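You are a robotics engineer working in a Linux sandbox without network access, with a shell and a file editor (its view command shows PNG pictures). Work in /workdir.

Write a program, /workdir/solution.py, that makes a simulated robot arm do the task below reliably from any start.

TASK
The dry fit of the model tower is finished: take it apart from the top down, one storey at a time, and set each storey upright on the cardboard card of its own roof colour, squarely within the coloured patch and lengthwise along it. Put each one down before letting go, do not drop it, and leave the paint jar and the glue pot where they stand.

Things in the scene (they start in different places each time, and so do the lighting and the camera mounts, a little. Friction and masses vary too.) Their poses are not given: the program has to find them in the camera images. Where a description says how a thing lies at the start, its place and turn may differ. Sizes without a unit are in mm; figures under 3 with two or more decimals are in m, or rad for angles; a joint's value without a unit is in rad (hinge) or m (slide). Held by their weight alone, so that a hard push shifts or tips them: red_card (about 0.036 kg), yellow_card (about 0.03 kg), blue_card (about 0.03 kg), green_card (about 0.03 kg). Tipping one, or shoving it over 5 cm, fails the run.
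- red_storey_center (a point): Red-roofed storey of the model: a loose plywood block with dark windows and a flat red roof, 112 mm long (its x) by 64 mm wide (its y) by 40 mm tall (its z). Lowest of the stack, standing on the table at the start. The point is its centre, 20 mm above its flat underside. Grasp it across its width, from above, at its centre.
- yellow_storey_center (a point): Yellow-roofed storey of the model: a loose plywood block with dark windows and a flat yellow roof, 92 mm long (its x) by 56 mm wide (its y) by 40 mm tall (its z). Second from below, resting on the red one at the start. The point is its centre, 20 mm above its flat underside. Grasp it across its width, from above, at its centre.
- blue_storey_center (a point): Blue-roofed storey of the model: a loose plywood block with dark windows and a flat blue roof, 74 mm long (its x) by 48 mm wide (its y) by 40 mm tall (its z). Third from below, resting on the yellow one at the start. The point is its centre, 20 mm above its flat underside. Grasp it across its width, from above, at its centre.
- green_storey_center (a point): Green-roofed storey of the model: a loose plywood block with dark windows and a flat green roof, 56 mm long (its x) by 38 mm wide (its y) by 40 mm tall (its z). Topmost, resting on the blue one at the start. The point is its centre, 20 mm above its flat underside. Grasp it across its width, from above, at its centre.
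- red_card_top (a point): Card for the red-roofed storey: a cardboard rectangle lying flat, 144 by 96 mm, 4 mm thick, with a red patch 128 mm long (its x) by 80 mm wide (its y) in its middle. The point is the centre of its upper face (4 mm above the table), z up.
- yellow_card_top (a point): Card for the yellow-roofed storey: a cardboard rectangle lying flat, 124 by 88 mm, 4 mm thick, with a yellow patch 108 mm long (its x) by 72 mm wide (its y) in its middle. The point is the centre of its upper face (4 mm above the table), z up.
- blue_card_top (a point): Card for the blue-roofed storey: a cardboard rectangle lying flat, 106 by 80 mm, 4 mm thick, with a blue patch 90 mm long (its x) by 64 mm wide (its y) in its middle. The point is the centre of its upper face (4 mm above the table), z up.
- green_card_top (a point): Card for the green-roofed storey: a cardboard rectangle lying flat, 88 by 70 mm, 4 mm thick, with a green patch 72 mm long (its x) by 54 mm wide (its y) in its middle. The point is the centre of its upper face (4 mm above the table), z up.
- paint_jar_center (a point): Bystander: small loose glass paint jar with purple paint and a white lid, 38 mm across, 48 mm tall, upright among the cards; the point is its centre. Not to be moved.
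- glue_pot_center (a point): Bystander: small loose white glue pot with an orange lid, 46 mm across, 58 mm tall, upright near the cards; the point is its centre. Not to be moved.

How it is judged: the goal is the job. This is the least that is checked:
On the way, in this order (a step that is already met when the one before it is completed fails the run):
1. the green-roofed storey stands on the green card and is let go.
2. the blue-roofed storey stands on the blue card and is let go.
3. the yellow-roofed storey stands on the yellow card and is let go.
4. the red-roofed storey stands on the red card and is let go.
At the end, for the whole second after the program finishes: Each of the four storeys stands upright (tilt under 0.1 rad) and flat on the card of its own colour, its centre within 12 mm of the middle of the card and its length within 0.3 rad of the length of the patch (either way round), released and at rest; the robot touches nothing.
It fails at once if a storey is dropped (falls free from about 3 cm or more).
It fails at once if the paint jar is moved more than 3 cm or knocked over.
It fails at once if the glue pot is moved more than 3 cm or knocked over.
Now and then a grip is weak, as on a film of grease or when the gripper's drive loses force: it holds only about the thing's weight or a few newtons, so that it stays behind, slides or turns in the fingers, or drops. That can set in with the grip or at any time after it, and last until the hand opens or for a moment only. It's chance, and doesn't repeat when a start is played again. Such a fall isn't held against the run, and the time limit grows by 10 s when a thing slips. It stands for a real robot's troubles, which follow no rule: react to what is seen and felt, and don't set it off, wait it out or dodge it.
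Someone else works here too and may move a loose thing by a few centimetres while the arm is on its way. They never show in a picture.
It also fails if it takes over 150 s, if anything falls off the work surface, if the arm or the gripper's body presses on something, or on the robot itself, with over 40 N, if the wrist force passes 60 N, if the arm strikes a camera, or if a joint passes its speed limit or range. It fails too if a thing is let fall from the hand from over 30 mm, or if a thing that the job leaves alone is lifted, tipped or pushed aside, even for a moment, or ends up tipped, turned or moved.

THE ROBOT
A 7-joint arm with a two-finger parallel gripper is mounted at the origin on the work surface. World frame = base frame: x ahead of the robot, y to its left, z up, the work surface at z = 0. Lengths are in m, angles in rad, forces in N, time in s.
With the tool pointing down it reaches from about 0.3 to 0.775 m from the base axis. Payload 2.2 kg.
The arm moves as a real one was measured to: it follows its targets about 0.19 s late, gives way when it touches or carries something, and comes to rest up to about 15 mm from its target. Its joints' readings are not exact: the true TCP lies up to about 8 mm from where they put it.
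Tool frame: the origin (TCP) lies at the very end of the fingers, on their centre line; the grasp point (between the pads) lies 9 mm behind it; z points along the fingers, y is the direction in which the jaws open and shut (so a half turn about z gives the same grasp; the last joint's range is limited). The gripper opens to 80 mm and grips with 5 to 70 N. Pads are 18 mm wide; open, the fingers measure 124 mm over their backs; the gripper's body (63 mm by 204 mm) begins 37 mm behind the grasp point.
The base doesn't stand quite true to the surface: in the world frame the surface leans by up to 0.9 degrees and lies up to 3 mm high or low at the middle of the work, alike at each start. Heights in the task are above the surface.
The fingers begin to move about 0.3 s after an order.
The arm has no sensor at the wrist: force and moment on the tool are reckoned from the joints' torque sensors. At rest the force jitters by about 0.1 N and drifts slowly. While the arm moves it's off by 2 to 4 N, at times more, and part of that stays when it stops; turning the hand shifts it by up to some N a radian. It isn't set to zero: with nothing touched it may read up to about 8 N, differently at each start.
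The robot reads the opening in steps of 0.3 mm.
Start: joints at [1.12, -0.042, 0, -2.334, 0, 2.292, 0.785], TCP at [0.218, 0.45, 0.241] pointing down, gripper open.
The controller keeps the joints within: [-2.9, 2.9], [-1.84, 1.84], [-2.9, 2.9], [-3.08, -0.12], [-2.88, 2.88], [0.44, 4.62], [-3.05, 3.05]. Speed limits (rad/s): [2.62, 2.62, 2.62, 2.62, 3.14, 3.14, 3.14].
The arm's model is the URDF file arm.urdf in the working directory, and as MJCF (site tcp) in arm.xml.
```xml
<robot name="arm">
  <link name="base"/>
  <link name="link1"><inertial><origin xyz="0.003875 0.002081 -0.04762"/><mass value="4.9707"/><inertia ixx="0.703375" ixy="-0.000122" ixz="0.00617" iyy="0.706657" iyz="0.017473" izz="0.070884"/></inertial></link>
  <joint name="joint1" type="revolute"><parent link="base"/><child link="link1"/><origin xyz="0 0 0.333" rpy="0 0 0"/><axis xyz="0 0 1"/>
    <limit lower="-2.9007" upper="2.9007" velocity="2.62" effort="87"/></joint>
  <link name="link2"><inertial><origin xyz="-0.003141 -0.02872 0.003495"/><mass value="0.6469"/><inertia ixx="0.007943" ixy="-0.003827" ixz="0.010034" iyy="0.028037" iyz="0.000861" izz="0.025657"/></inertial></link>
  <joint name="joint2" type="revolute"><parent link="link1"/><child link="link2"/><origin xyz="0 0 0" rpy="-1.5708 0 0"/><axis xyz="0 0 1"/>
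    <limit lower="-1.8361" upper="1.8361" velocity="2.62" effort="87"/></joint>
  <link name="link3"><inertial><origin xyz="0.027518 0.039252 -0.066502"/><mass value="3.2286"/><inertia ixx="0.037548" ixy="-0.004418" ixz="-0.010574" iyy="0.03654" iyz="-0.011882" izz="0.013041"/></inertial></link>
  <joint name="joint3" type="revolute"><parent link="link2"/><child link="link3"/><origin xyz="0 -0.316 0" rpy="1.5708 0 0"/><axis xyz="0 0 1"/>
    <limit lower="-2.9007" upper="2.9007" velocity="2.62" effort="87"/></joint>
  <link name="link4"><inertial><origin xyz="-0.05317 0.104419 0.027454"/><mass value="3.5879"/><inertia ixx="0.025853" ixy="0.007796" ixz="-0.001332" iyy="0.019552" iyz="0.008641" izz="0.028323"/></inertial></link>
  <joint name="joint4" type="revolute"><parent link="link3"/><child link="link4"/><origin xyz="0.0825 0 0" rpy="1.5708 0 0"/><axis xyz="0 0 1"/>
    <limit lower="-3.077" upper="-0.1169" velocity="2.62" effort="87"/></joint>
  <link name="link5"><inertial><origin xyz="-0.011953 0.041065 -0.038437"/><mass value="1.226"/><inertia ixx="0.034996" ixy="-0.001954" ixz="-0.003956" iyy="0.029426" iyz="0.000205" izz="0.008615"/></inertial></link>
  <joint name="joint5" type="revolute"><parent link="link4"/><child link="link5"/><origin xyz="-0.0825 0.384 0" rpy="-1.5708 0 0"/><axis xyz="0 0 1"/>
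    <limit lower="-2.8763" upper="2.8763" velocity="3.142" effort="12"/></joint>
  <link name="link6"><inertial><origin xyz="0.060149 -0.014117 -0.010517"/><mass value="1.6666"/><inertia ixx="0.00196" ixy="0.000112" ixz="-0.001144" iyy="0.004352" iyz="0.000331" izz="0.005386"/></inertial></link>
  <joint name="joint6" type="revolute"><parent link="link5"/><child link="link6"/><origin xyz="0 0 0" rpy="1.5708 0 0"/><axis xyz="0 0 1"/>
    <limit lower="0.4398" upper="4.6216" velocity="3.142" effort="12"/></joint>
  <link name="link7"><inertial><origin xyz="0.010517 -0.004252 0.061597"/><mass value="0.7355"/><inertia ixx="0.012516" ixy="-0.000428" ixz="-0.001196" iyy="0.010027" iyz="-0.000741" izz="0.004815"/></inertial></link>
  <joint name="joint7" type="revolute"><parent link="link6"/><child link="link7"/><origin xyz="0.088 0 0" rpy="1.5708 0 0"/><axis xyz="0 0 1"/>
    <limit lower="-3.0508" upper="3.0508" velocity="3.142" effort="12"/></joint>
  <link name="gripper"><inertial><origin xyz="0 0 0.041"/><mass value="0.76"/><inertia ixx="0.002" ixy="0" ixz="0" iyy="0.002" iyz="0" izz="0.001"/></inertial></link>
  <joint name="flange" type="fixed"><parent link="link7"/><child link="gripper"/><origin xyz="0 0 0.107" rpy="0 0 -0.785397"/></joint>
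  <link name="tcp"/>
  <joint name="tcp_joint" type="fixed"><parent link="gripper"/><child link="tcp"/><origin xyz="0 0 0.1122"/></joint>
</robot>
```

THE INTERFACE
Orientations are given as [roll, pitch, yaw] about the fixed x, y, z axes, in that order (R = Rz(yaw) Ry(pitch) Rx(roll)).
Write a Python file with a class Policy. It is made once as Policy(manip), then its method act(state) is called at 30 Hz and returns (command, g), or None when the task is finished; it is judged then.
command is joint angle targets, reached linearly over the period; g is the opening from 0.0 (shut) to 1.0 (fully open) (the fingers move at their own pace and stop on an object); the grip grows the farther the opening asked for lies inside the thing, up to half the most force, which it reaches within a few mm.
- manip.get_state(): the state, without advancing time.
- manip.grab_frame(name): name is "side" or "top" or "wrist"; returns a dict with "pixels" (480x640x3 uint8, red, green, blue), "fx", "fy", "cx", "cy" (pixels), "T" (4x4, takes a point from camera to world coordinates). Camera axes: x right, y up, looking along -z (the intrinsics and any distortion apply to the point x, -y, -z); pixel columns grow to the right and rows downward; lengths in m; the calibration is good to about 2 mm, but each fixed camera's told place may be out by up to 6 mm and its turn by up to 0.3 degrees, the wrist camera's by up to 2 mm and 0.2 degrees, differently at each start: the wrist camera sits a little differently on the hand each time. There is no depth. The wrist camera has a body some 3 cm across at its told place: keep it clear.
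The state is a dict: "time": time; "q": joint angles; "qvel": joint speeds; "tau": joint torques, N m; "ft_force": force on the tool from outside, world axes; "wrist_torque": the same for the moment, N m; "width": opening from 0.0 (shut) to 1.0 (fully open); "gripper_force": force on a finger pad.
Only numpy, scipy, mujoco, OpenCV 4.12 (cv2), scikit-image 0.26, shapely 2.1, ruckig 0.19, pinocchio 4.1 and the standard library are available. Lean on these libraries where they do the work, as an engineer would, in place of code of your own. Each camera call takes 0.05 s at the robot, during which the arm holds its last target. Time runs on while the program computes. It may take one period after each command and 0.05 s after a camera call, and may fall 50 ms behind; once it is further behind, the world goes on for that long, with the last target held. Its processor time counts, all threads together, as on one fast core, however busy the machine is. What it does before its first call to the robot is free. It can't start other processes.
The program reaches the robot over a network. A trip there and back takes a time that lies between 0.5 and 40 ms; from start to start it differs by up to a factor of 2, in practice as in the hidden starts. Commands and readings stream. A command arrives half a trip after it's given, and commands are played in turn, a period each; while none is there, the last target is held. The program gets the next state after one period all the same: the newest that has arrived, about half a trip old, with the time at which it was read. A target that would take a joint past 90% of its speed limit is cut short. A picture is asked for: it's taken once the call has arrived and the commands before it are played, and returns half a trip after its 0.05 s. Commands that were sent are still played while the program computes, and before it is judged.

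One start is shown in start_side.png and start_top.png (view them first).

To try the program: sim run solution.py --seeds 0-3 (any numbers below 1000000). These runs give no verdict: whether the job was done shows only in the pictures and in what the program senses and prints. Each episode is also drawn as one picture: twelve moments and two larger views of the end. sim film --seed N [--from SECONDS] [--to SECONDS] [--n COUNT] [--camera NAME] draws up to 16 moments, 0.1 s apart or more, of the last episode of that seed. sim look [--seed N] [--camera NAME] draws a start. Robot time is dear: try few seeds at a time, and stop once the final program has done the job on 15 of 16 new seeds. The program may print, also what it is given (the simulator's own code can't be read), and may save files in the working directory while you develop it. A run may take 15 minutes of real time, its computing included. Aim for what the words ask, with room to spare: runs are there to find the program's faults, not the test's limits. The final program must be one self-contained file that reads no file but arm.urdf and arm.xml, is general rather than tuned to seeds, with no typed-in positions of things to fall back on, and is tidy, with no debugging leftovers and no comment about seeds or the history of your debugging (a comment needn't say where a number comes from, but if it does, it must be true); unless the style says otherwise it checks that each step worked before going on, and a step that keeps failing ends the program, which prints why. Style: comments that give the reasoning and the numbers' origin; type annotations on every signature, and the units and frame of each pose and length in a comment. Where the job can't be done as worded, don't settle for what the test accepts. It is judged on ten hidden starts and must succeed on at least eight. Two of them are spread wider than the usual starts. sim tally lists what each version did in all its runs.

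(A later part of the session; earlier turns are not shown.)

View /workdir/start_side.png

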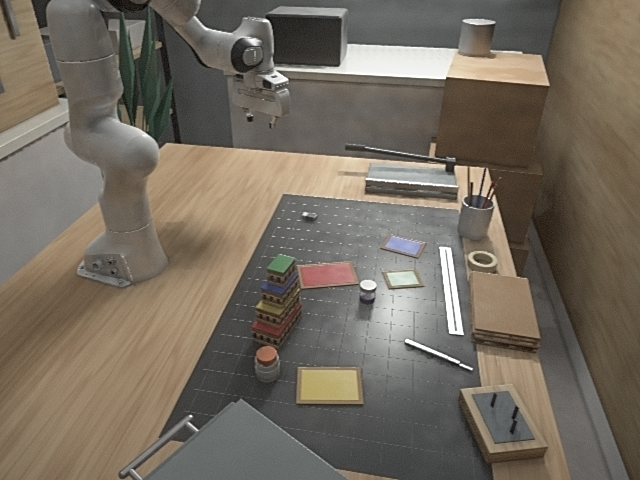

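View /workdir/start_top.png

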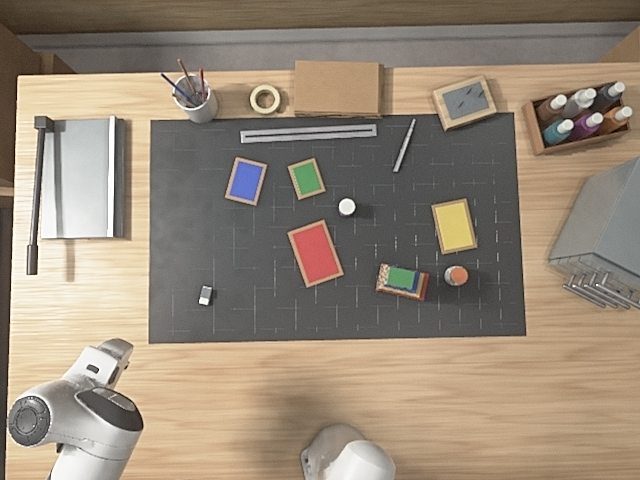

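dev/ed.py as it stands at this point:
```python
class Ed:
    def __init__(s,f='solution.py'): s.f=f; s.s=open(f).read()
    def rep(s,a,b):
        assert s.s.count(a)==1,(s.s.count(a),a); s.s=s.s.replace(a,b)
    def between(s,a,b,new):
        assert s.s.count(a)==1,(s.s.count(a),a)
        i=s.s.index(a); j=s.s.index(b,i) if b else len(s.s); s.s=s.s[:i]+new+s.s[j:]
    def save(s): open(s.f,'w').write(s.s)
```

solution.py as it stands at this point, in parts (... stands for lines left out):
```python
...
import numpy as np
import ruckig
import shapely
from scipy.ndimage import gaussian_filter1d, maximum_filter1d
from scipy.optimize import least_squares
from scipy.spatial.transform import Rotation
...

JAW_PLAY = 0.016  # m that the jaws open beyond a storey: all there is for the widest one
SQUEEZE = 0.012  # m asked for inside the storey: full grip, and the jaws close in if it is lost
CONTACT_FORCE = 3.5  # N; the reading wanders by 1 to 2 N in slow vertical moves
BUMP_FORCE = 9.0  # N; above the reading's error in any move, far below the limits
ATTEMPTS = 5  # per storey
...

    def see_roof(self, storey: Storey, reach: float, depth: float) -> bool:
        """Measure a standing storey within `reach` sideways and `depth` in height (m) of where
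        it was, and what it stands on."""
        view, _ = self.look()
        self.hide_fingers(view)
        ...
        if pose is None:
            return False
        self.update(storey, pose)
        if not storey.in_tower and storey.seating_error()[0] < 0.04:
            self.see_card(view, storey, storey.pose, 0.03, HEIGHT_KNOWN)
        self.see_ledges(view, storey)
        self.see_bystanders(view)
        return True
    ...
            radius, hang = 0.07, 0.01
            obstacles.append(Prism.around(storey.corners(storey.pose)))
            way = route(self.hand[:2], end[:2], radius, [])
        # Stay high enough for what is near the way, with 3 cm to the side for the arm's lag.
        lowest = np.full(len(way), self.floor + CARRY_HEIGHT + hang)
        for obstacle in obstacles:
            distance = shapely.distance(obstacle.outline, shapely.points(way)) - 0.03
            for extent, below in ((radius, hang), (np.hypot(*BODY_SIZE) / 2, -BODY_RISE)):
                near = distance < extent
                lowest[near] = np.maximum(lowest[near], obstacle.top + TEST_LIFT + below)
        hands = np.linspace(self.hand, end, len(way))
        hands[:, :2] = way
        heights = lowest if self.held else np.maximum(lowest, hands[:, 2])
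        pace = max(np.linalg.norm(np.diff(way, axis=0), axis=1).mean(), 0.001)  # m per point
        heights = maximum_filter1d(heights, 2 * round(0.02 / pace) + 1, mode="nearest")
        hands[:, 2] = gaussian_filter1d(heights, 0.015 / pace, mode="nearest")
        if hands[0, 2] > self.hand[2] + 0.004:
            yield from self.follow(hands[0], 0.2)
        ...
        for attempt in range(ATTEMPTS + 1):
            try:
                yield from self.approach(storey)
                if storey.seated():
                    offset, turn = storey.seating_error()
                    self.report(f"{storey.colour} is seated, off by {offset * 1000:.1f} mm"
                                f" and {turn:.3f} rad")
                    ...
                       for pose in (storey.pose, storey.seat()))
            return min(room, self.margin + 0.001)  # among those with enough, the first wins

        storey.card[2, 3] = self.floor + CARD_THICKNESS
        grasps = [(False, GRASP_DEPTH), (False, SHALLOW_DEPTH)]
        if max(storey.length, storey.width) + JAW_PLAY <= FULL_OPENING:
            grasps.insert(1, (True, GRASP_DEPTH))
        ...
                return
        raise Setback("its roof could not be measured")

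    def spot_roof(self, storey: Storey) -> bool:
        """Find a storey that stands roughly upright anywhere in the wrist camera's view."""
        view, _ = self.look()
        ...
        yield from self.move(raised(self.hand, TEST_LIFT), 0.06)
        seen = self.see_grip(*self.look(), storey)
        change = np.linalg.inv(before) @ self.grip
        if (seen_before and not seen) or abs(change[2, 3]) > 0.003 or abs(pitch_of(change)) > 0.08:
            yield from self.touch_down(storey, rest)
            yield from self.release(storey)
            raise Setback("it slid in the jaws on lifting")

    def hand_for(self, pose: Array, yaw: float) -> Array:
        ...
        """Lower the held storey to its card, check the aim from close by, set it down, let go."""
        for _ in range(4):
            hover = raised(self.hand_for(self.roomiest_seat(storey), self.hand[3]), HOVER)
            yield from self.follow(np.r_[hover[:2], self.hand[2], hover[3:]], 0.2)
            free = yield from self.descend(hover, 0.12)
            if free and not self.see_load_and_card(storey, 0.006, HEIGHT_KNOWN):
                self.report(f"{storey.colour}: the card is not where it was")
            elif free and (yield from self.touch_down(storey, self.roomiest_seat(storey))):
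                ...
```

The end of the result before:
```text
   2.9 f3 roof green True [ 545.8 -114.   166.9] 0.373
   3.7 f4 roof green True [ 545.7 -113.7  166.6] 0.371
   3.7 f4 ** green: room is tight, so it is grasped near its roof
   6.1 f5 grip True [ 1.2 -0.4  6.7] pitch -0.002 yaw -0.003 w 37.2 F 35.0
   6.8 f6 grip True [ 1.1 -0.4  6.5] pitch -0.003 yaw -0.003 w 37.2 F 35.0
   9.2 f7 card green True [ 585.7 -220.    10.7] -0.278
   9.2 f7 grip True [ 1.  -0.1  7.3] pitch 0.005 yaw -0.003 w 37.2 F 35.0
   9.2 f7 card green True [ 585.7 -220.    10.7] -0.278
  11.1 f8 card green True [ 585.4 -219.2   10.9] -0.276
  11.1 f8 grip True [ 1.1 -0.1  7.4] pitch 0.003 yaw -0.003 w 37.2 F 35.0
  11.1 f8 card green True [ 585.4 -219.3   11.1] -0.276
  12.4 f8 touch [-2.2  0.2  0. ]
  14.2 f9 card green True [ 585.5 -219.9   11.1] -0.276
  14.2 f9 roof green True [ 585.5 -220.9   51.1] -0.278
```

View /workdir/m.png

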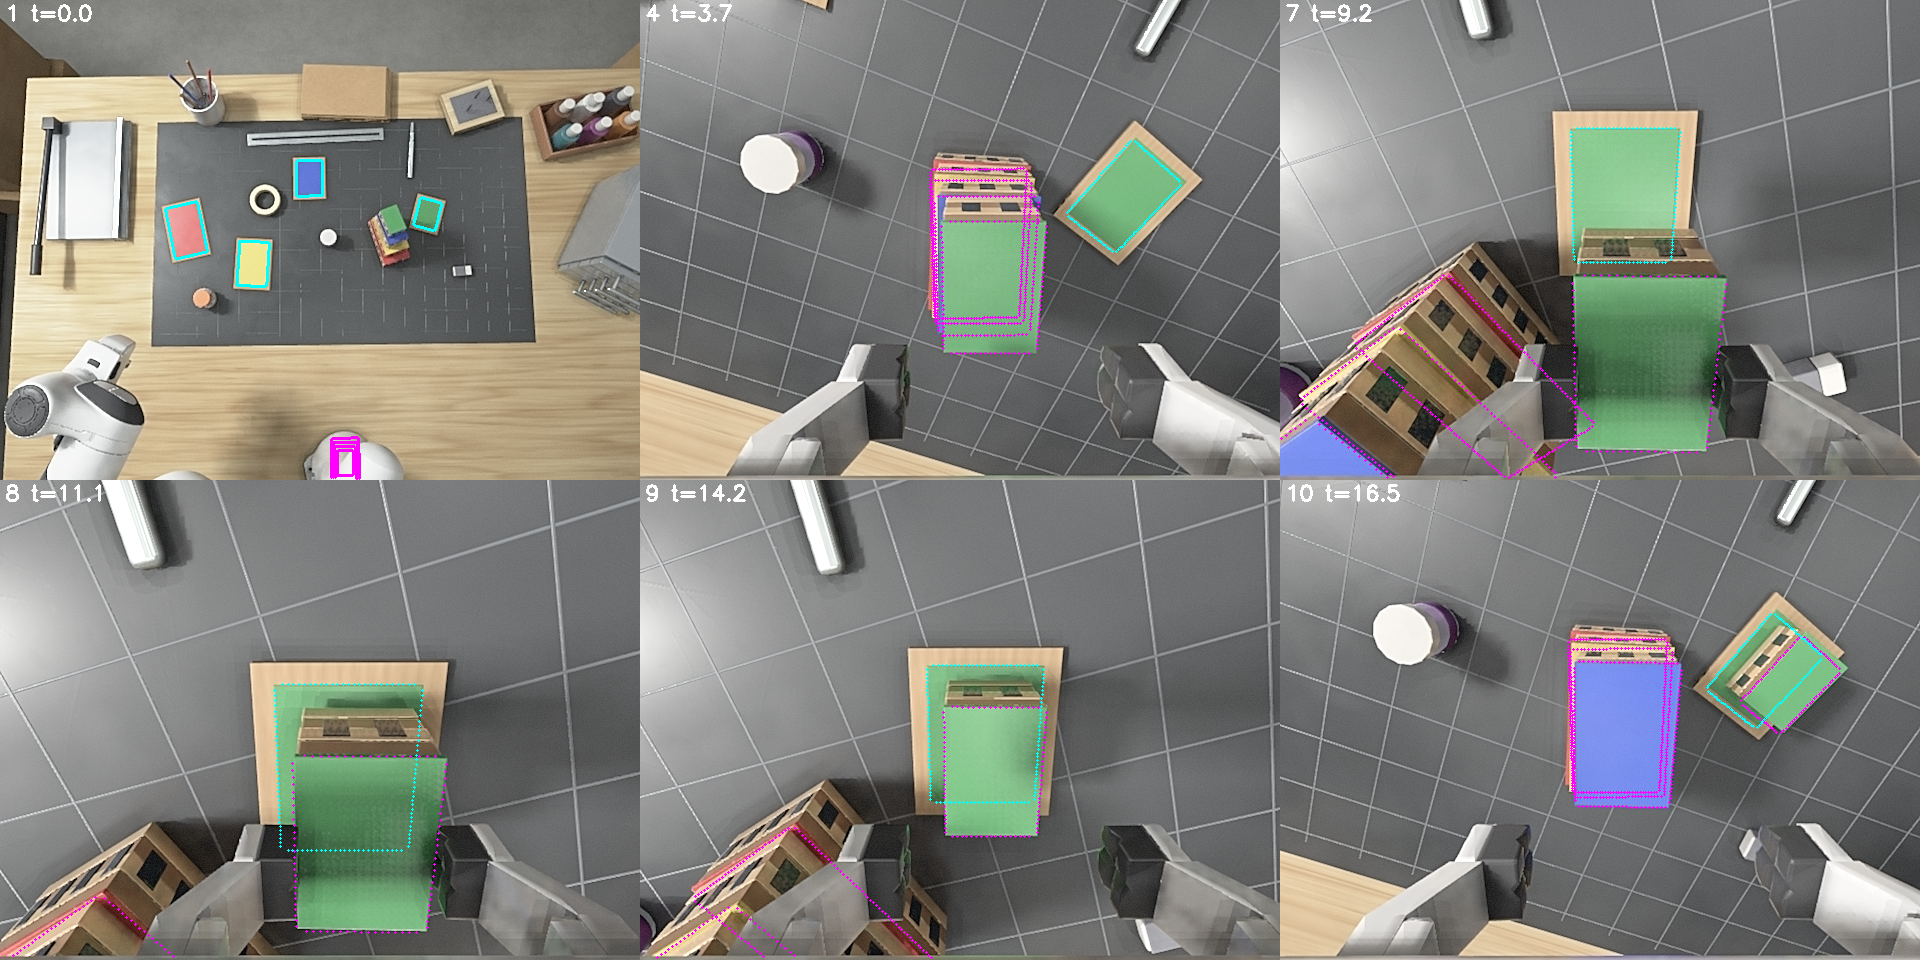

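```bash
cd /workdir; python - <<'EOF'
import sys; sys.path.insert(0,'dev')
from ed import Ed
e=Ed()
e.rep('''        if not storey.in_tower and storey.seating_error()[0] < 0.04:
            self.see_card(view, storey, storey.pose, 0.03, HEIGHT_KNOWN)
''','')
e.rep('''        it was, and what it stands on."""''','''        it was, and what stands under and around it."""''')
e.rep('''                if storey.seated():
                    offset''','''                if (yield from self.check_seat(storey)):
                    offset''')
e.rep('''    def spot_roof(self''','''    def check_seat(self, storey: Storey) -> Steps:
        """Returns whether the storey just measured is seen to stand squarely on its card."""
        if storey.in_tower or storey.seating_error()[0] > 0.04:
            return False
        if self.see_card(self.look()[0], storey, storey.pose, 0.045, HEIGHT_KNOWN):
            return storey.seated()
        # From straight above the storey hides most of the patch; from the side one edge shows.
        aside = 0.025 * hand_pose(self.hand)[:3, 1]
        yield from self.travel(self.hand + np.r_[aside, 0, 0], storey)
        return (self.see_card(self.look()[0], storey, storey.pose, 0.045, HEIGHT_KNOWN)
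                and storey.seated())

    def spot_roof(self''')
e.rep('''        storey.card[2, 3] = self.floor + CARD_THICKNESS
''','''        if storey.in_tower:  # the card's own height has not been measured yet
            storey.card[2, 3] = self.floor + CARD_THICKNESS
''')
e.rep('obstacle.top + TEST_LIFT + below)','obstacle.top + OVERPASS + below)')
e.rep('''HOVER =''','''OVERPASS = 0.02  # over anything near the way; the arm sags by up to 11 mm while it moves
HOVER =''')
e.rep('''        heights = maximum_filter1d(heights, 2 * round(0.02 / pace) + 1, mode="nearest")
''','''        index = np.arange(len(way))
        heights = (heights - 0.6 * pace * np.abs(index[:, None] - index)).max(1)  # gentle ramps
''')
e.rep('gaussian_filter1d, maximum_filter1d','gaussian_filter1d')
e.rep('''shapely.points(way)) - 0.03''','''shapely.points(way)) - 0.035''')
e.rep('''with 3 cm to the side for the arm's lag.''','''with 35 mm to the side for the arm's lag.''')
e.rep('''            yield from self.follow(np.r_[hover[:2], self.hand[2], hover[3:]], 0.2)
            free = yield from self.descend(hover, 0.12)
''','''            # The longest storey would hide nearly all of its patch, so it is still held back.
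            hover[:2] -= max(storey.length / 2 - 0.048, 0) * hand_pose(hover)[:2, 0]
            yield from self.follow(np.r_[hover[:2], self.hand[2], hover[3:]], 0.2)
            # At the faster pace the hand strays some 4 mm from the vertical.
            speed = 0.12 if self.clearance(hover, storey) > 0.012 else 0.05
            free = yield from self.descend(hover, speed)
''')
e.rep('''            raise Setback("it slid in the jaws on lifting")''','''            raise Setback("it slid in the jaws on lifting" if slid else "the grip is weak")''')
e.rep('''        if (seen_before and not seen) or abs(change[2, 3]) > 0.003 or abs(pitch_of(change)) > 0.08:
''','''        slid = ((seen_before and not seen) or abs(change[2, 3]) > 0.003
                or abs(pitch_of(change)) > 0.08)
        if slid or self.state["gripper_force"] < WEAK_GRIP:
''')
e.rep('''CONTACT_FORCE =''','''WEAK_GRIP = 22.0  # N on a pad; a sound grip reads 35
CONTACT_FORCE =''')
e.save()
EOF
cat solution.py
```

```text
"""Take the model tower apart from the top and set each storey on the card of its colour.

The top camera gives the rough layout. Every grasp and every placement is then measured with
the wrist camera, so that the errors of the joint readings and of the fixed camera drop out.

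Units are m, rad, N and s. "World" is the base frame as the joint readings give it. A *pose* is
a 4x4 matrix from a thing's frame to the world, unless another frame is named. A storey's frame
lies in the middle of its roof, a card's in the middle of its upper face; x runs lengthwise and
z up. A *hand* is [x, y, z, yaw, pitch]: the TCP in the world, the heading of the tool's x axis
(not wrapped, as it stands for the last joint's angle) and the turn about the jaws' axis, which
is zero with the fingers pointing down.
"""
from __future__ import annotations

import contextlib
import copy
import functools
import itertools
from dataclasses import dataclass, field
from typing import Any, Callable, Generator, Sequence

import cv2
import mujoco
import numpy as np
import ruckig
import shapely
from scipy.ndimage import gaussian_filter1d
from scipy.optimize import least_squares
from scipy.spatial.transform import Rotation

Array = np.ndarray
Steps = Generator[None, None, Any]  # yields once per control period

PERIOD = 1 / 30

# Sizes from the task, m.
STOREY_HEIGHT = 0.040
CARD_THICKNESS = 0.004
PATCH_MARGIN = 0.008  # by which a patch overlaps its storey on every side
FULL_OPENING = 0.080
FINGER_THICKNESS = 0.022  # (124 mm over the backs - 80 mm opening) / 2
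BODY_SIZE = (0.063, 0.204)  # along the tool's x and y
BODY_RISE = 0.046  # above the TCP: 9 mm to the grasp point and 37 mm more
CAMERA_RADIUS = 0.015

# Heights, m.
# TCP below the roof. The pads cover the storey's centre with the grasp point 6 mm above it,
# which keeps the gripper's body over the glue pot (58 mm) even with the storey on the table.
GRASP_DEPTH = 0.023
SHALLOW_DEPTH = 0.007  # instead, to keep the body over two storeys (80 mm) beside a card
FAR_LOOK = 0.075  # TCP over a roof: it stays in view when it is a few cm from where expected
NEAR_LOOK = 0.040  # TCP over a roof: about the lowest from which the longest roof is all in view
SEEK_HEIGHT = 0.24  # TCP over the table: the view then spans about 0.3 by 0.5 m of it
TEST_LIFT = 0.015  # shows whether the storey comes along, yet is no height to fall from
CARRY_HEIGHT = 0.075  # underside over the table: clears the glue pot by 17 mm
OVERPASS = 0.02  # over anything near the way; the arm sags by up to 11 mm while it moves
HOVER = 0.010  # underside over the card for the last look

# A storey counts as seated if it is all on the patch, and well inside the task's 12 mm and 0.3 rad.
SEATED_OFFSET = 0.007  # m
SEATED_TURN = 0.1  # rad

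JAW_PLAY = 0.016  # m that the jaws open beyond a storey: all there is for the widest one
SQUEEZE = 0.012  # m asked for inside the storey: full grip, and the jaws close in if it is lost
WEAK_GRIP = 22.0  # N on a pad; a sound grip reads 35
CONTACT_FORCE = 3.5  # N; the reading wanders by 1 to 2 N in slow vertical moves
BUMP_FORCE = 9.0  # N; above the reading's error in any move, far below the limits
ATTEMPTS = 5  # per storey
LAST_CHECK = 125.0  # s; a second look begun later could not be acted on within the 150 s


class Setback(Exception):
    """A step did not work; the hand is empty and the storey can be tried again."""


class Failure(Exception):
    """The job cannot go on."""


# ---------------------------------------------------------------------------------- geometry

def make_pose(position: Sequence[float], yaw: float = 0.0, pitch: float = 0.0,
              roll: float = 0.0) -> Array:
    """Pose at `position` (m), turned about the fixed x, y and z by roll, pitch and yaw (rad)."""
    pose = np.eye(4)
    pose[:3, :3] = Rotation.from_euler("xyz", [roll, pitch, yaw]).as_matrix()
    pose[:3, 3] = position
    return pose


def pose_grid(centre: Array, x: Sequence[float] = (0,), y: Sequence[float] = (0,),
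              z: Sequence[float] = (0,), yaw: Sequence[float] = (0,),
              pitch: Sequence[float] = (0,), roll: Sequence[float] = (0,)) -> Array:
    """All poses (n, 4, 4) that differ from `centre` by these m and rad in its own frame."""
    shifts = np.stack(np.meshgrid(x, y, z), -1).reshape(-1, 3)
    turns = Rotation.from_euler("xyz", list(itertools.product(roll, pitch, yaw))).as_matrix()
    poses = np.tile(np.eye(4), (len(shifts), len(turns), 1, 1))
    poses[:, :, :3, :3] = turns
    poses[:, :, :3, 3] = shifts[:, None]
    return centre @ poses.reshape(-1, 4, 4)


def span(reach: float, step: float) -> Array:
    """Even steps from -reach to reach that include zero."""
    count = round(reach / step)
    return np.arange(-count, count + 1) * step


def transform(pose: Array, points: Array) -> Array:
    """Points (..., 3; m) taken from the frame of `pose` to its parent."""
    return points @ pose[:3, :3].T + pose[:3, 3]


def yaw_of(pose: Array) -> float:
    """Heading (rad) of the pose's x axis, taken from its y axis so that pitch has no effect."""
    return float(np.arctan2(-pose[0, 1], pose[1, 1]))


def pitch_of(pose: Array) -> float:
    """Turn (rad) about the pose's own y axis."""
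    return float(np.arctan2(-pose[2, 0], pose[2, 2]))


def tilt_of(pose: Array) -> float:
    """Angle (rad) between the pose's z axis and the vertical."""
    return float(np.arccos(np.clip(pose[2, 2], -1, 1)))


def levelled(pose: Array) -> Array:
    """The pose without its tilt."""
    return make_pose(pose[:3, 3], yaw_of(pose))


def half_turn_wrap(angle: float) -> float:
    """The angle (rad) brought within a quarter turn of zero, for things alike either way round."""
    return (angle + np.pi / 2) % np.pi - np.pi / 2


def hand_pose(hand: Array) -> Array:
    """World pose of the *upright tool frame*: the tool frame with y and z reversed."""
    return make_pose(hand[:3], hand[3], hand[4])


def raised(hand: Array, height: float) -> Array:
    """The hand moved up by `height` (m)."""
    return hand + [0, 0, height, 0, 0]


def box_corners(low: Sequence[float], high: Sequence[float]) -> Array:
    """The corners (8, 3; m) of a box along the axes."""
    return np.array(list(itertools.product(*zip(low, high))))


@dataclass(frozen=True)
class Prism:
    """An upright solid: its outline on the table and the heights it fills (m, world)."""
    outline: shapely.Geometry
    bottom: float
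    top: float

    @classmethod
    def around(cls, points: Array) -> Prism:
        """The prism that encloses points (n, 3; m, world)."""
        return cls(shapely.MultiPoint(points[:, :2]).convex_hull,
                   points[:, 2].min(), points[:, 2].max())

    def gap(self, other: Prism) -> float:
        """Free room (m) between the two, sideways or in height; negative where they overlap."""
        sideways = self.outline.distance(other.outline)
        if sideways == 0:
            sideways = -np.sqrt(self.outline.intersection(other.outline).area)
        return max(sideways, self.bottom - other.top, other.bottom - self.top)


UPRIGHT = np.diag([1.0, -1.0, -1.0, 1.0])  # reverses a frame's y and z


# ------------------------------------------------------------------------------------ vision

# How strongly a pixel shows a colour: differences of channels, which white glare leaves alone,
# formed so that wood, cardboard, the mat and the other colours come out near or below zero.
TINTS: dict[str, Callable[[Array, Array, Array], Array]] = {
    "red": lambda r, g, b: np.minimum(r - g, r - b) - 2 * np.maximum(g - b, 0),
    "yellow": lambda r, g, b: g - b - 1.3 * np.abs(r - g),
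    "blue": lambda r, g, b: b - np.maximum(r, g),
    "green": lambda r, g, b: g - np.maximum(r, b),
    "orange": lambda r, g, b: np.minimum(1.5 * (r - g) - 1.3 * (g - b), 3 * (g - b)),
    "white": lambda r, g, b: np.minimum(np.minimum(r, g), b) - 2 * np.abs(r - b) - 110,
}
# Tints as a share of the brightness. Yellow, the weakest paint, was measured at 0.16 to 0.29,
# and the wood of the table at no more than 0.10.
PAINT_TINT = 0.15  # the least that is expected of paint
CLEAR_TINT = 0.11  # above this a pixel shows the colour
FAINT_TINT = 0.07  # below this it does not, even allowing for glare


@dataclass(frozen=True)
class Face:
    """A flat coloured shape in the xy plane of its own frame; points in m."""
    colour: str
    rim: Array  # (n, 3) along its edge
    normals: Array  # (n, 3) outward at those points
    inside: Array  # (m, 3) spread over it

    @classmethod
    @functools.cache
    def rectangle(cls, colour: str, length: float, width: float) -> Face:
        """A rectangle with a rim point every 2 mm."""
        half = np.array([length, width, 0]) / 2
        rim, normals = [], []
        for axis, sign in itertools.product((0, 1), (1, -1)):
            normal, along = sign * np.eye(3)[axis], np.eye(3)[1 - axis]
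            for step in span(half[1 - axis] - 0.0025, 0.002):
                rim.append(normal * half + step * along)
                normals.append(normal)
        grid = itertools.product(np.linspace(-0.85, 0.85, 7), np.linspace(-0.8, 0.8, 4), [0])
        return cls(colour, np.array(rim), np.array(normals), np.array(list(grid)) * half)

    @classmethod
    def disc(cls, colour: str, radius: float) -> Face:
        """A round lid."""
        angles = np.linspace(0, 2 * np.pi, 48, endpoint=False)
        normals = np.c_[np.cos(angles), np.sin(angles), np.zeros_like(angles)]
        inside = np.vstack([share * radius * normals[::6] for share in (0.3, 0.7)])
        return cls(colour, radius * normals, normals, inside)


class View:
    """One picture with its calibration, and a mask of the pixels that something hides."""

    def __init__(self, frame: dict[str, Any]) -> None:
        self.pose = np.array(frame["T"])  # camera to world
        self.rgb = cv2.GaussianBlur(frame["pixels"].astype(np.float32), (0, 0), 0.7)
        self.lens = np.array([[frame["fx"], 0, frame["cx"]], [0, frame["fy"], frame["cy"]],
                              [0, 0, 1.0]])
        # World (m) to homogeneous pixels; the lens takes the camera's x, -y and -z.
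        self.matrix = self.lens @ (UPRIGHT @ np.linalg.inv(self.pose))[:3]
        self.hidden = np.ones(self.rgb.shape[:2], np.uint8)
        self.hidden[3:-40, 3:-3] = 0  # up to 30 rows of a wrist picture show the gripper's body
        self.backdrop = np.zeros_like(self.hidden)  # where an edge may be lost against its colour

    def project(self, points: Array) -> Array:
        """Pixels (..., 2) of points (..., 3; m, world)."""
        image = points @ self.matrix[:, :3].T + self.matrix[:, 3]
        return image[..., :2] / np.maximum(image[..., 2:], 0.005)

    def on_plane(self, pixels: Array, height: float) -> Array:
        """Points (n, 3; m, world) at z = `height` that pixels (n, 2) show."""
        rays = np.c_[pixels, np.ones(len(pixels))] @ np.linalg.inv(self.matrix[:, :3]).T
        eye = self.pose[:3, 3]
        return eye + rays * (height - eye[2]) / rays[:, 2:]

    def pixel_size(self, pose: Array) -> float:
        """The length (m) that a pixel covers at a world pose."""
        return float(np.linalg.norm(pose[:3, 3] - self.pose[:3, 3]) / self.lens[0, 0])

    def copy(self) -> View:
        """The same picture with masks of its own."""
        view = copy.copy(self)
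        view.hidden, view.backdrop = self.hidden.copy(), self.backdrop.copy()
        return view

    def silhouette(self, corners: Array) -> Array:
        """Mask of the pixels that the convex solid with these corners (m, world) covers."""
        hull = cv2.convexHull(np.rint(self.project(corners)).astype(np.int32))
        return cv2.fillConvexPoly(np.zeros_like(self.hidden), hull, 1)

    def hide(self, corners: Array) -> None:
        """Disregard what lies behind the convex solid with these corners (m, world)."""
        self.hidden |= self.silhouette(corners)

    def tint(self, colour: str) -> Array:
        """Per pixel, the strength of a colour as a share of the brightness; NaN where hidden."""
        r, g, b = cv2.split(self.rgb)
        tint = TINTS[colour](r, g, b) / (np.maximum(np.maximum(r, g), b) + 20)
        return np.where(self.hidden, np.nan, np.maximum(tint, 0)).astype(np.float32)

    def best_pose(self, face: Face, poses: Array) -> tuple[Array, float]:
        """The candidate that fits best, and its score: the share of the rim at which the colour
        is seen to end, less the share of the inside that is seen not to have the colour."""
        tint = self.tint(face.colour)

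        def read(some: Array, points: Array) -> Array:
            cameras = (self.matrix @ some).astype(np.float32)
            u, v, depth = np.moveaxis(cameras @ np.c_[points, np.ones(len(points))].T
                                      .astype(np.float32), 1, 0)
            columns = np.clip(u / depth + 0.5, 0, tint.shape[1] - 1).astype(np.int32)
            rows = np.clip(v / depth + 0.5, 0, tint.shape[0] - 1).astype(np.int32)
            return tint[rows, columns]

        # Most candidates are ruled out by a few points, which saves most of the work.
        likely = (read(poses, face.inside[::5]) < FAINT_TINT).sum(1) <= 1
        if not likely.any():
            return poses[0], 0.0
        poses = poses[likely]
        inside = read(poses, face.inside)
        level = np.nansum(inside, 1) / np.maximum(np.isfinite(inside).sum(1), 1)
        level = np.maximum(level, PAINT_TINT)[:, None]
        # The edge may lie 3 mm to either side, which bridges the steps between candidates,
        # or two pixels if that is more, which bridges the blur.
        rim, band = face.rim[::3], max(0.003, 2 * self.pixel_size(poses[0])) * face.normals[::3]
        drop = (read(poses, rim - band) - read(poses, rim + band)) / level
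        scores = np.nan_to_num(np.clip(drop, 0, 1)).mean(1) - (inside < 0.4 * level).mean(1)
        return poses[scores.argmax()], float(scores.max())

    def edges(self, tint: Array, face: Face, pose: Array, reach: float
              ) -> tuple[Array, Array, Array, Array]:
        """Look across the rim, `reach` (m) each way, for the place where the colour ends.
        Per rim point: that pixel, the rim's normal in the picture, in view?, edge found?"""
        pixels = self.project(transform(pose, face.rim))
        along = np.cross([0, 0, 1], face.normals) * 0.001
        tangents = self.project(transform(pose, face.rim + along)) - pixels
        per_mm = np.linalg.norm(tangents, axis=1, keepdims=True)
        normals = tangents[:, ::-1] * [-1, 1] / per_mm
        offsets = span(max(reach * 1000 * float(np.median(per_mm)), 2) + 2, 0.5)  # pixels
        lines = (pixels[:, None] + offsets[:, None] * normals[:, None]).astype(np.float32)
        profile = cv2.remap(tint, lines, None, cv2.INTER_LINEAR, borderMode=cv2.BORDER_REPLICATE)
        colours = cv2.remap(self.rgb, lines, None, cv2.INTER_LINEAR)
        # The tint tells which edge is meant; the sharper full colour tells just where it is.
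< truncated lines 320-978 >
...see it standing there."""
        for attempt in range(ATTEMPTS + 1):
            try:
                yield from self.approach(storey)
                if (yield from self.check_seat(storey)):
                    offset, turn = storey.seating_error()
                    self.report(f"{storey.colour} is seated, off by {offset * 1000:.1f} mm"
                                f" and {turn:.3f} rad")
                    return
                if attempt < ATTEMPTS:
                    yield from self.pick(storey)
                    yield from self.carry(storey)
                    yield from self.place(storey)
            except Setback as setback:
                self.report(f"{storey.colour}: {setback}")
                self.touching = False
                yield from self.settle(0.005)
        raise Failure(f"the {storey.colour} storey is not on its card after {ATTEMPTS} attempts")

    def over(self, pose: Array, yaw: float, height: float) -> Array:
        """The hand `height` (m) over a roof at `pose`, lined up with it as near `yaw` as can be."""
        return np.r_[pose[:3, 3] + [0, 0, height], yaw + half_turn_wrap(yaw_of(pose) - yaw), 0.0]

    def room(self, storey: Storey, pose: Array, yaw: float, depth: float) -> float:
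        """Room (m) round a hand near `yaw` (rad) that grasps the storey at a world pose with
        the TCP `depth` (m) below the roof."""
        return self.clearance(self.over(pose, yaw, -depth), storey)

    def choose_yaw(self, storey: Storey, pose: Array, wanted: float, depth: float) -> float:
        """The way round (yaw, rad) to hold a storey at `pose`: with room for the camera, and
        otherwise with the least turning from `wanted`."""
        return min(usable_yaws(pose), key=lambda yaw: abs(yaw - wanted)
                   + 400 * max(0.02 - self.room(storey, pose, yaw, depth), 0))

    def choose_grasp(self, storey: Storey) -> float:
        """Set which way the jaws span the storey, and return the grasp's depth (m).

        Across the width and at the centre is best. But the gripper's body is 204 mm long, and
        would land on the tower if the card lies close beside it. Then the grasp is made higher
        up or, if the storey is short enough for the jaws, over its length."""
        def least_room(grasp: tuple[bool, float]) -> float:
            storey.set_crosswise(grasp[0])
            room = min(max(self.room(storey, pose, yaw, grasp[1]) for yaw in usable_yaws(pose))
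                       for pose in (storey.pose, storey.seat()))
            return min(room, self.margin + 0.001)  # among those with enough, the first wins

        if storey.in_tower:  # the card's own height has not been measured yet
            storey.card[2, 3] = self.floor + CARD_THICKNESS
        grasps = [(False, GRASP_DEPTH), (False, SHALLOW_DEPTH)]
        if max(storey.length, storey.width) + JAW_PLAY <= FULL_OPENING:
            grasps.insert(1, (True, GRASP_DEPTH))
        crosswise, depth = max(grasps, key=least_room)
        storey.set_crosswise(crosswise)
        if (crosswise, depth) != grasps[0]:
            how = "over its length" if crosswise else "near its roof"
            self.report(f"{storey.colour}: room is tight, so it is grasped {how}")
        return depth

    def approach(self, storey: Storey) -> Steps:
        """Bring the open hand just over a storey, lined up with it, and measure it from there."""
        self.opening = self.wide(storey)
        if storey.lost:
            yield from self.seek(storey)
        elif np.linalg.norm(self.hand[:2] - storey.pose[:2, 3]) > 0.02:
            wanted = (self.hand[3] + half_turn_wrap(yaw_of(storey.card))) / 2
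            yaw = self.choose_yaw(storey, storey.pose, wanted, GRASP_DEPTH)
            yield from self.travel(self.over(storey.pose, yaw, FAR_LOOK), storey)
            expected = storey.pose
            if not self.see_roof(storey, 0.045, 0.007):
                yield from self.seek(storey)
            elif storey is self.storeys[0] and storey.in_tower:
                self.register(storey.pose[:2, 3] - expected[:2, 3])
        for _ in range(3):
            near = self.over(storey.pose, self.hand[3], NEAR_LOOK)
            while self.clearance(near, storey) < 0 and near[2] < storey.pose[2, 3] + FAR_LOOK:
                near = raised(near, 0.01)
            yield from self.move(near)
            if not (self.see_roof(storey, 0.009, 0) or self.see_roof(storey, 0.045, 0.007)):
                yield from self.seek(storey)
            elif np.linalg.norm(self.hand[:2] - storey.pose[:2, 3]) < 0.008:
                return
        raise Setback("its roof could not be measured")

    def check_seat(self, storey: Storey) -> Steps:
        """Returns whether the storey just measured is seen to stand squarely on its card."""
        if storey.in_tower or storey.seating_error()[0] > 0.04:
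            return False
        if self.see_card(self.look()[0], storey, storey.pose, 0.045, HEIGHT_KNOWN):
            return storey.seated()
        # From straight above the storey hides most of the patch; from the side one edge shows.
        aside = 0.025 * hand_pose(self.hand)[:3, 1]
        yield from self.travel(self.hand + np.r_[aside, 0, 0], storey)
        return (self.see_card(self.look()[0], storey, storey.pose, 0.045, HEIGHT_KNOWN)
                and storey.seated())

    def spot_roof(self, storey: Storey) -> bool:
        """Find a storey that stands roughly upright anywhere in the wrist camera's view."""
        view, _ = self.look()
        self.hide_fingers(view)
        view.discount(storey.patch, storey.card)
        # It may have come down on other storeys as well as on the table.
        levels = 1 + np.arange(len(self.storeys) - self.storeys.index(storey))
        pose = self.fit_fallen(view, storey, [
            view.search(storey.roof, height, ANY_YAW)
            for height in self.floor + levels * STOREY_HEIGHT])
        if pose is not None:
            self.update(storey, pose)
        return pose is not None

    def seek(self, storey: Storey) -> Steps:
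        """Look from high up, and from several sides, for a storey that is not where expected."""
        self.report(f"{storey.colour}: looking for it")
        middle = np.r_[storey.pose[:2, 3], self.floor + SEEK_HEIGHT, self.hand[3], 0]
        inward = -middle[:2] / np.linalg.norm(middle[:2])
        aside = np.array([-inward[1], inward[0]])
        yield from self.follow(np.r_[self.hand[:2], middle[2:]], 0.3)
        for shift in (0 * inward, 0.08 * inward, 0.08 * aside, -0.08 * aside):
            yield from self.move(middle + np.r_[shift, 0, 0, 0], 0.3, 0.005)
            if self.spot_roof(storey):
                # If it merely failed to show, as under glare, try the other way round.
                other_way = self.hand[3] + np.copysign(np.pi, last_joint(self.hand, self.hand[3]))
                wanted, storey.lost = self.hand[3] if storey.lost else other_way, False
                yaw = self.choose_yaw(storey, storey.pose, wanted, GRASP_DEPTH)
                yield from self.travel(self.over(storey.pose, yaw, FAR_LOOK), storey)
                self.see_roof(storey, 0.015, 0.007)
                return
        raise Failure(f"the {storey.colour} storey is not to be seen with its roof up")

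    def pick(self, storey: Storey) -> Steps:
        """Grasp the storey under the hand and lift it a little, checking that it comes along."""
        depth = self.choose_grasp(storey)
        yaw = self.choose_yaw(storey, storey.pose, self.hand[3], depth)
        if abs(yaw - self.hand[3]) > 0.3:
            yield from self.travel(self.over(storey.pose, yaw, NEAR_LOOK), storey)
            yield from self.approach(storey)
        grasp = self.over(storey.pose, yaw, -depth)
        # The fingers are modelled as boxes; their tips are about a centimetre thinner.
        if self.clearance(grasp, storey) < -0.012:
            raise Failure(f"there is no room for the hand round the {storey.colour} storey")
        yield from self.move(raised(grasp, depth + 0.012), 0.1, 0.002)
        if not (yield from self.descend(grasp, 0.07)):
            yield from self.move(raised(grasp, depth + NEAR_LOOK))
            raise Setback("the fingers met something on the way down")
        self.touching = True
        self.opening = storey.width - SQUEEZE
        yield from self.jaws_at_rest()
        if abs(self.gap() - storey.width) > 0.004:
            gap = self.gap()
            yield from self.release(storey)
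            raise Setback(f"the jaws closed to {gap * 1000:.0f} mm")
        self.held, storey.fallen = storey, False
        self.grip = make_pose([0, 0, storey.pose[2, 3] - self.tool()[2, 3]])
        seen_before = self.see_grip(*self.look(), storey, FRESH_GRIP)
        # The surface's lean and the errors of the joint readings come to no more than this.
        self.lean = float(np.clip(pitch_of(self.grip), -0.04, 0.04))
        before, rest = self.grip, self.tool() @ self.grip
        self.touching = False
        yield from self.move(raised(self.hand, TEST_LIFT), 0.06)
        seen = self.see_grip(*self.look(), storey)
        change = np.linalg.inv(before) @ self.grip
        slid = ((seen_before and not seen) or abs(change[2, 3]) > 0.003
                or abs(pitch_of(change)) > 0.08)
        if slid or self.state["gripper_force"] < WEAK_GRIP:
            yield from self.touch_down(storey, rest)
            yield from self.release(storey)
            raise Setback("it slid in the jaws on lifting" if slid else "the grip is weak")

    def hand_for(self, pose: Array, yaw: float) -> Array:
        """The hand, near `yaw` (rad), that stands the held storey level at a world pose."""
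        level = self.over(pose, yaw, 0)
        tool = make_pose(level[:3], level[3], self.lean) @ np.linalg.inv(self.grip)
        return np.r_[tool[:3, 3], yaw + half_turn_wrap(yaw_of(tool) - yaw), pitch_of(tool)]

    def carry(self, storey: Storey) -> Steps:
        """Take the held storey to its card and measure the card past it."""
        yaw = self.choose_yaw(storey, storey.seat(), self.hand[3], self.grip[2, 3])
        # The load hides what is under it; held back a little, it shows the card's outer end.
        for back in (0.02, 0.06, -0.02, 0.1):
            end = raised(self.hand_for(storey.seat(), yaw), CARRY_HEIGHT - CARD_THICKNESS)
            end[:2] -= back * np.array([np.cos(yaw), np.sin(yaw)])
            yield from self.travel(end, storey)
            storey.in_tower = False
            if self.see_load_and_card(storey, 0.048, HEIGHT_FREE):
                self.floor = storey.card[2, 3] - CARD_THICKNESS
                return
        raise Failure(f"the {storey.colour} card is not to be seen from above it")

    def roomiest_seat(self, storey: Storey) -> Array:
        """World pose for the storey on its card: the middle, unless the hand has no room there.
        If it has to go far off the middle, it is set right afterwards with another grasp."""
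        def cost(pose: Array) -> float:
            room = self.clearance(self.hand_for(pose, self.hand[3]), storey)
            return 4 * max(self.margin - room, 0) + np.linalg.norm(pose[:3, 3] - seat[:3, 3])

        seat = storey.seat()
        if cost(seat) == 0:
            return seat
        return min(pose_grid(seat, span(0.003, 0.003), span(0.028, 0.002)), key=cost)

    def place(self, storey: Storey) -> Steps:
        """Lower the held storey to its card, check the aim from close by, set it down, let go."""
        for _ in range(4):
            hover = raised(self.hand_for(self.roomiest_seat(storey), self.hand[3]), HOVER)
            # The longest storey would hide nearly all of its patch, so it is still held back.
            hover[:2] -= max(storey.length / 2 - 0.048, 0) * hand_pose(hover)[:2, 0]
            yield from self.follow(np.r_[hover[:2], self.hand[2], hover[3:]], 0.2)
            # At the faster pace the hand strays some 4 mm from the vertical.
            speed = 0.12 if self.clearance(hover, storey) > 0.012 else 0.05
            free = yield from self.descend(hover, speed)
            if free and not self.see_load_and_card(storey, 0.006, HEIGHT_KNOWN):
                self.report(f"{storey.colour}: the card is not where it was")
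            elif free and (yield from self.touch_down(storey, self.roomiest_seat(storey))):
                yield from self.release(storey)
                return
            else:
                self.report(f"{storey.colour}: something is in the way over the card")
                self.margin += 0.005
            self.touching = False
            yield from self.carry(storey)
        raise Failure(f"the {storey.colour} storey cannot be brought down to its card")

    def touch_down(self, storey: Storey, pose: Array) -> Steps:
        """Lower the held storey to world pose `pose` until it bears on what is under it.
        Returns False if the hand was stopped with the storey still in the air."""
        down = self.hand_for(pose, self.hand[3])
        if self.hand[2] > down[2] + 0.003:  # or else it has slid down and is as good as there
            yield from self.move(np.r_[down[:2], self.hand[2], down[3:]], 0.05, 0.0015)
        felt = self.pushed_up(CONTACT_FORCE)

        def landed() -> bool:
            # A weak grip lets the storey ride up in the jaws unfelt, so the depth ends it too.
            return felt() or self.tool()[2, 3] < down[2] - 0.005

        self.touching = True
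        yield from self.follow(np.r_[self.hand[:2], down[2] - 0.015, self.hand[3:]], 0.018, 0.3,
                               landed)
        self.halt()
        if self.hand[2] > down[2] + 0.005:  # early: has the storey slid down in the jaws?
            self.see_grip(*self.look(), storey)
        now = self.tool() @ self.grip
        storey.pose = make_pose([*now[:2, 3], pose[2, 3]], yaw_of(now))
        left = storey.corners(now)[:, 2].min() - (pose[2, 3] - STOREY_HEIGHT)
        # With nothing near the hand, what was felt is the storey, if it is anywhere near down.
        return bool(left < (0.005 if self.clearance(self.hand, storey) < 0.008 else 0.012))

    def jaws_at_rest(self) -> Steps:
        """Wait until the fingers have answered the last order and stopped."""
        yield from self.wait(0.4)  # they start about 0.3 s late
        for _ in range(12):
            before = self.gap()
            yield from self.wait(0.1)
            if abs(self.gap() - before) < 0.0005:
                return

    def release(self, storey: Storey) -> Steps:
        """Open the jaws and draw them straight up, clear of the storey."""
        self.held = None
        self.opening = self.wide(storey)
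        yield from self.jaws_at_rest()
        if self.gap() < self.opening - 0.004:
            raise Failure("the jaws do not open")
        self.touching = False
        yield from self.follow(raised(self.hand, storey.pose[2, 3] + NEAR_LOOK - self.hand[2]), 0.15)
```

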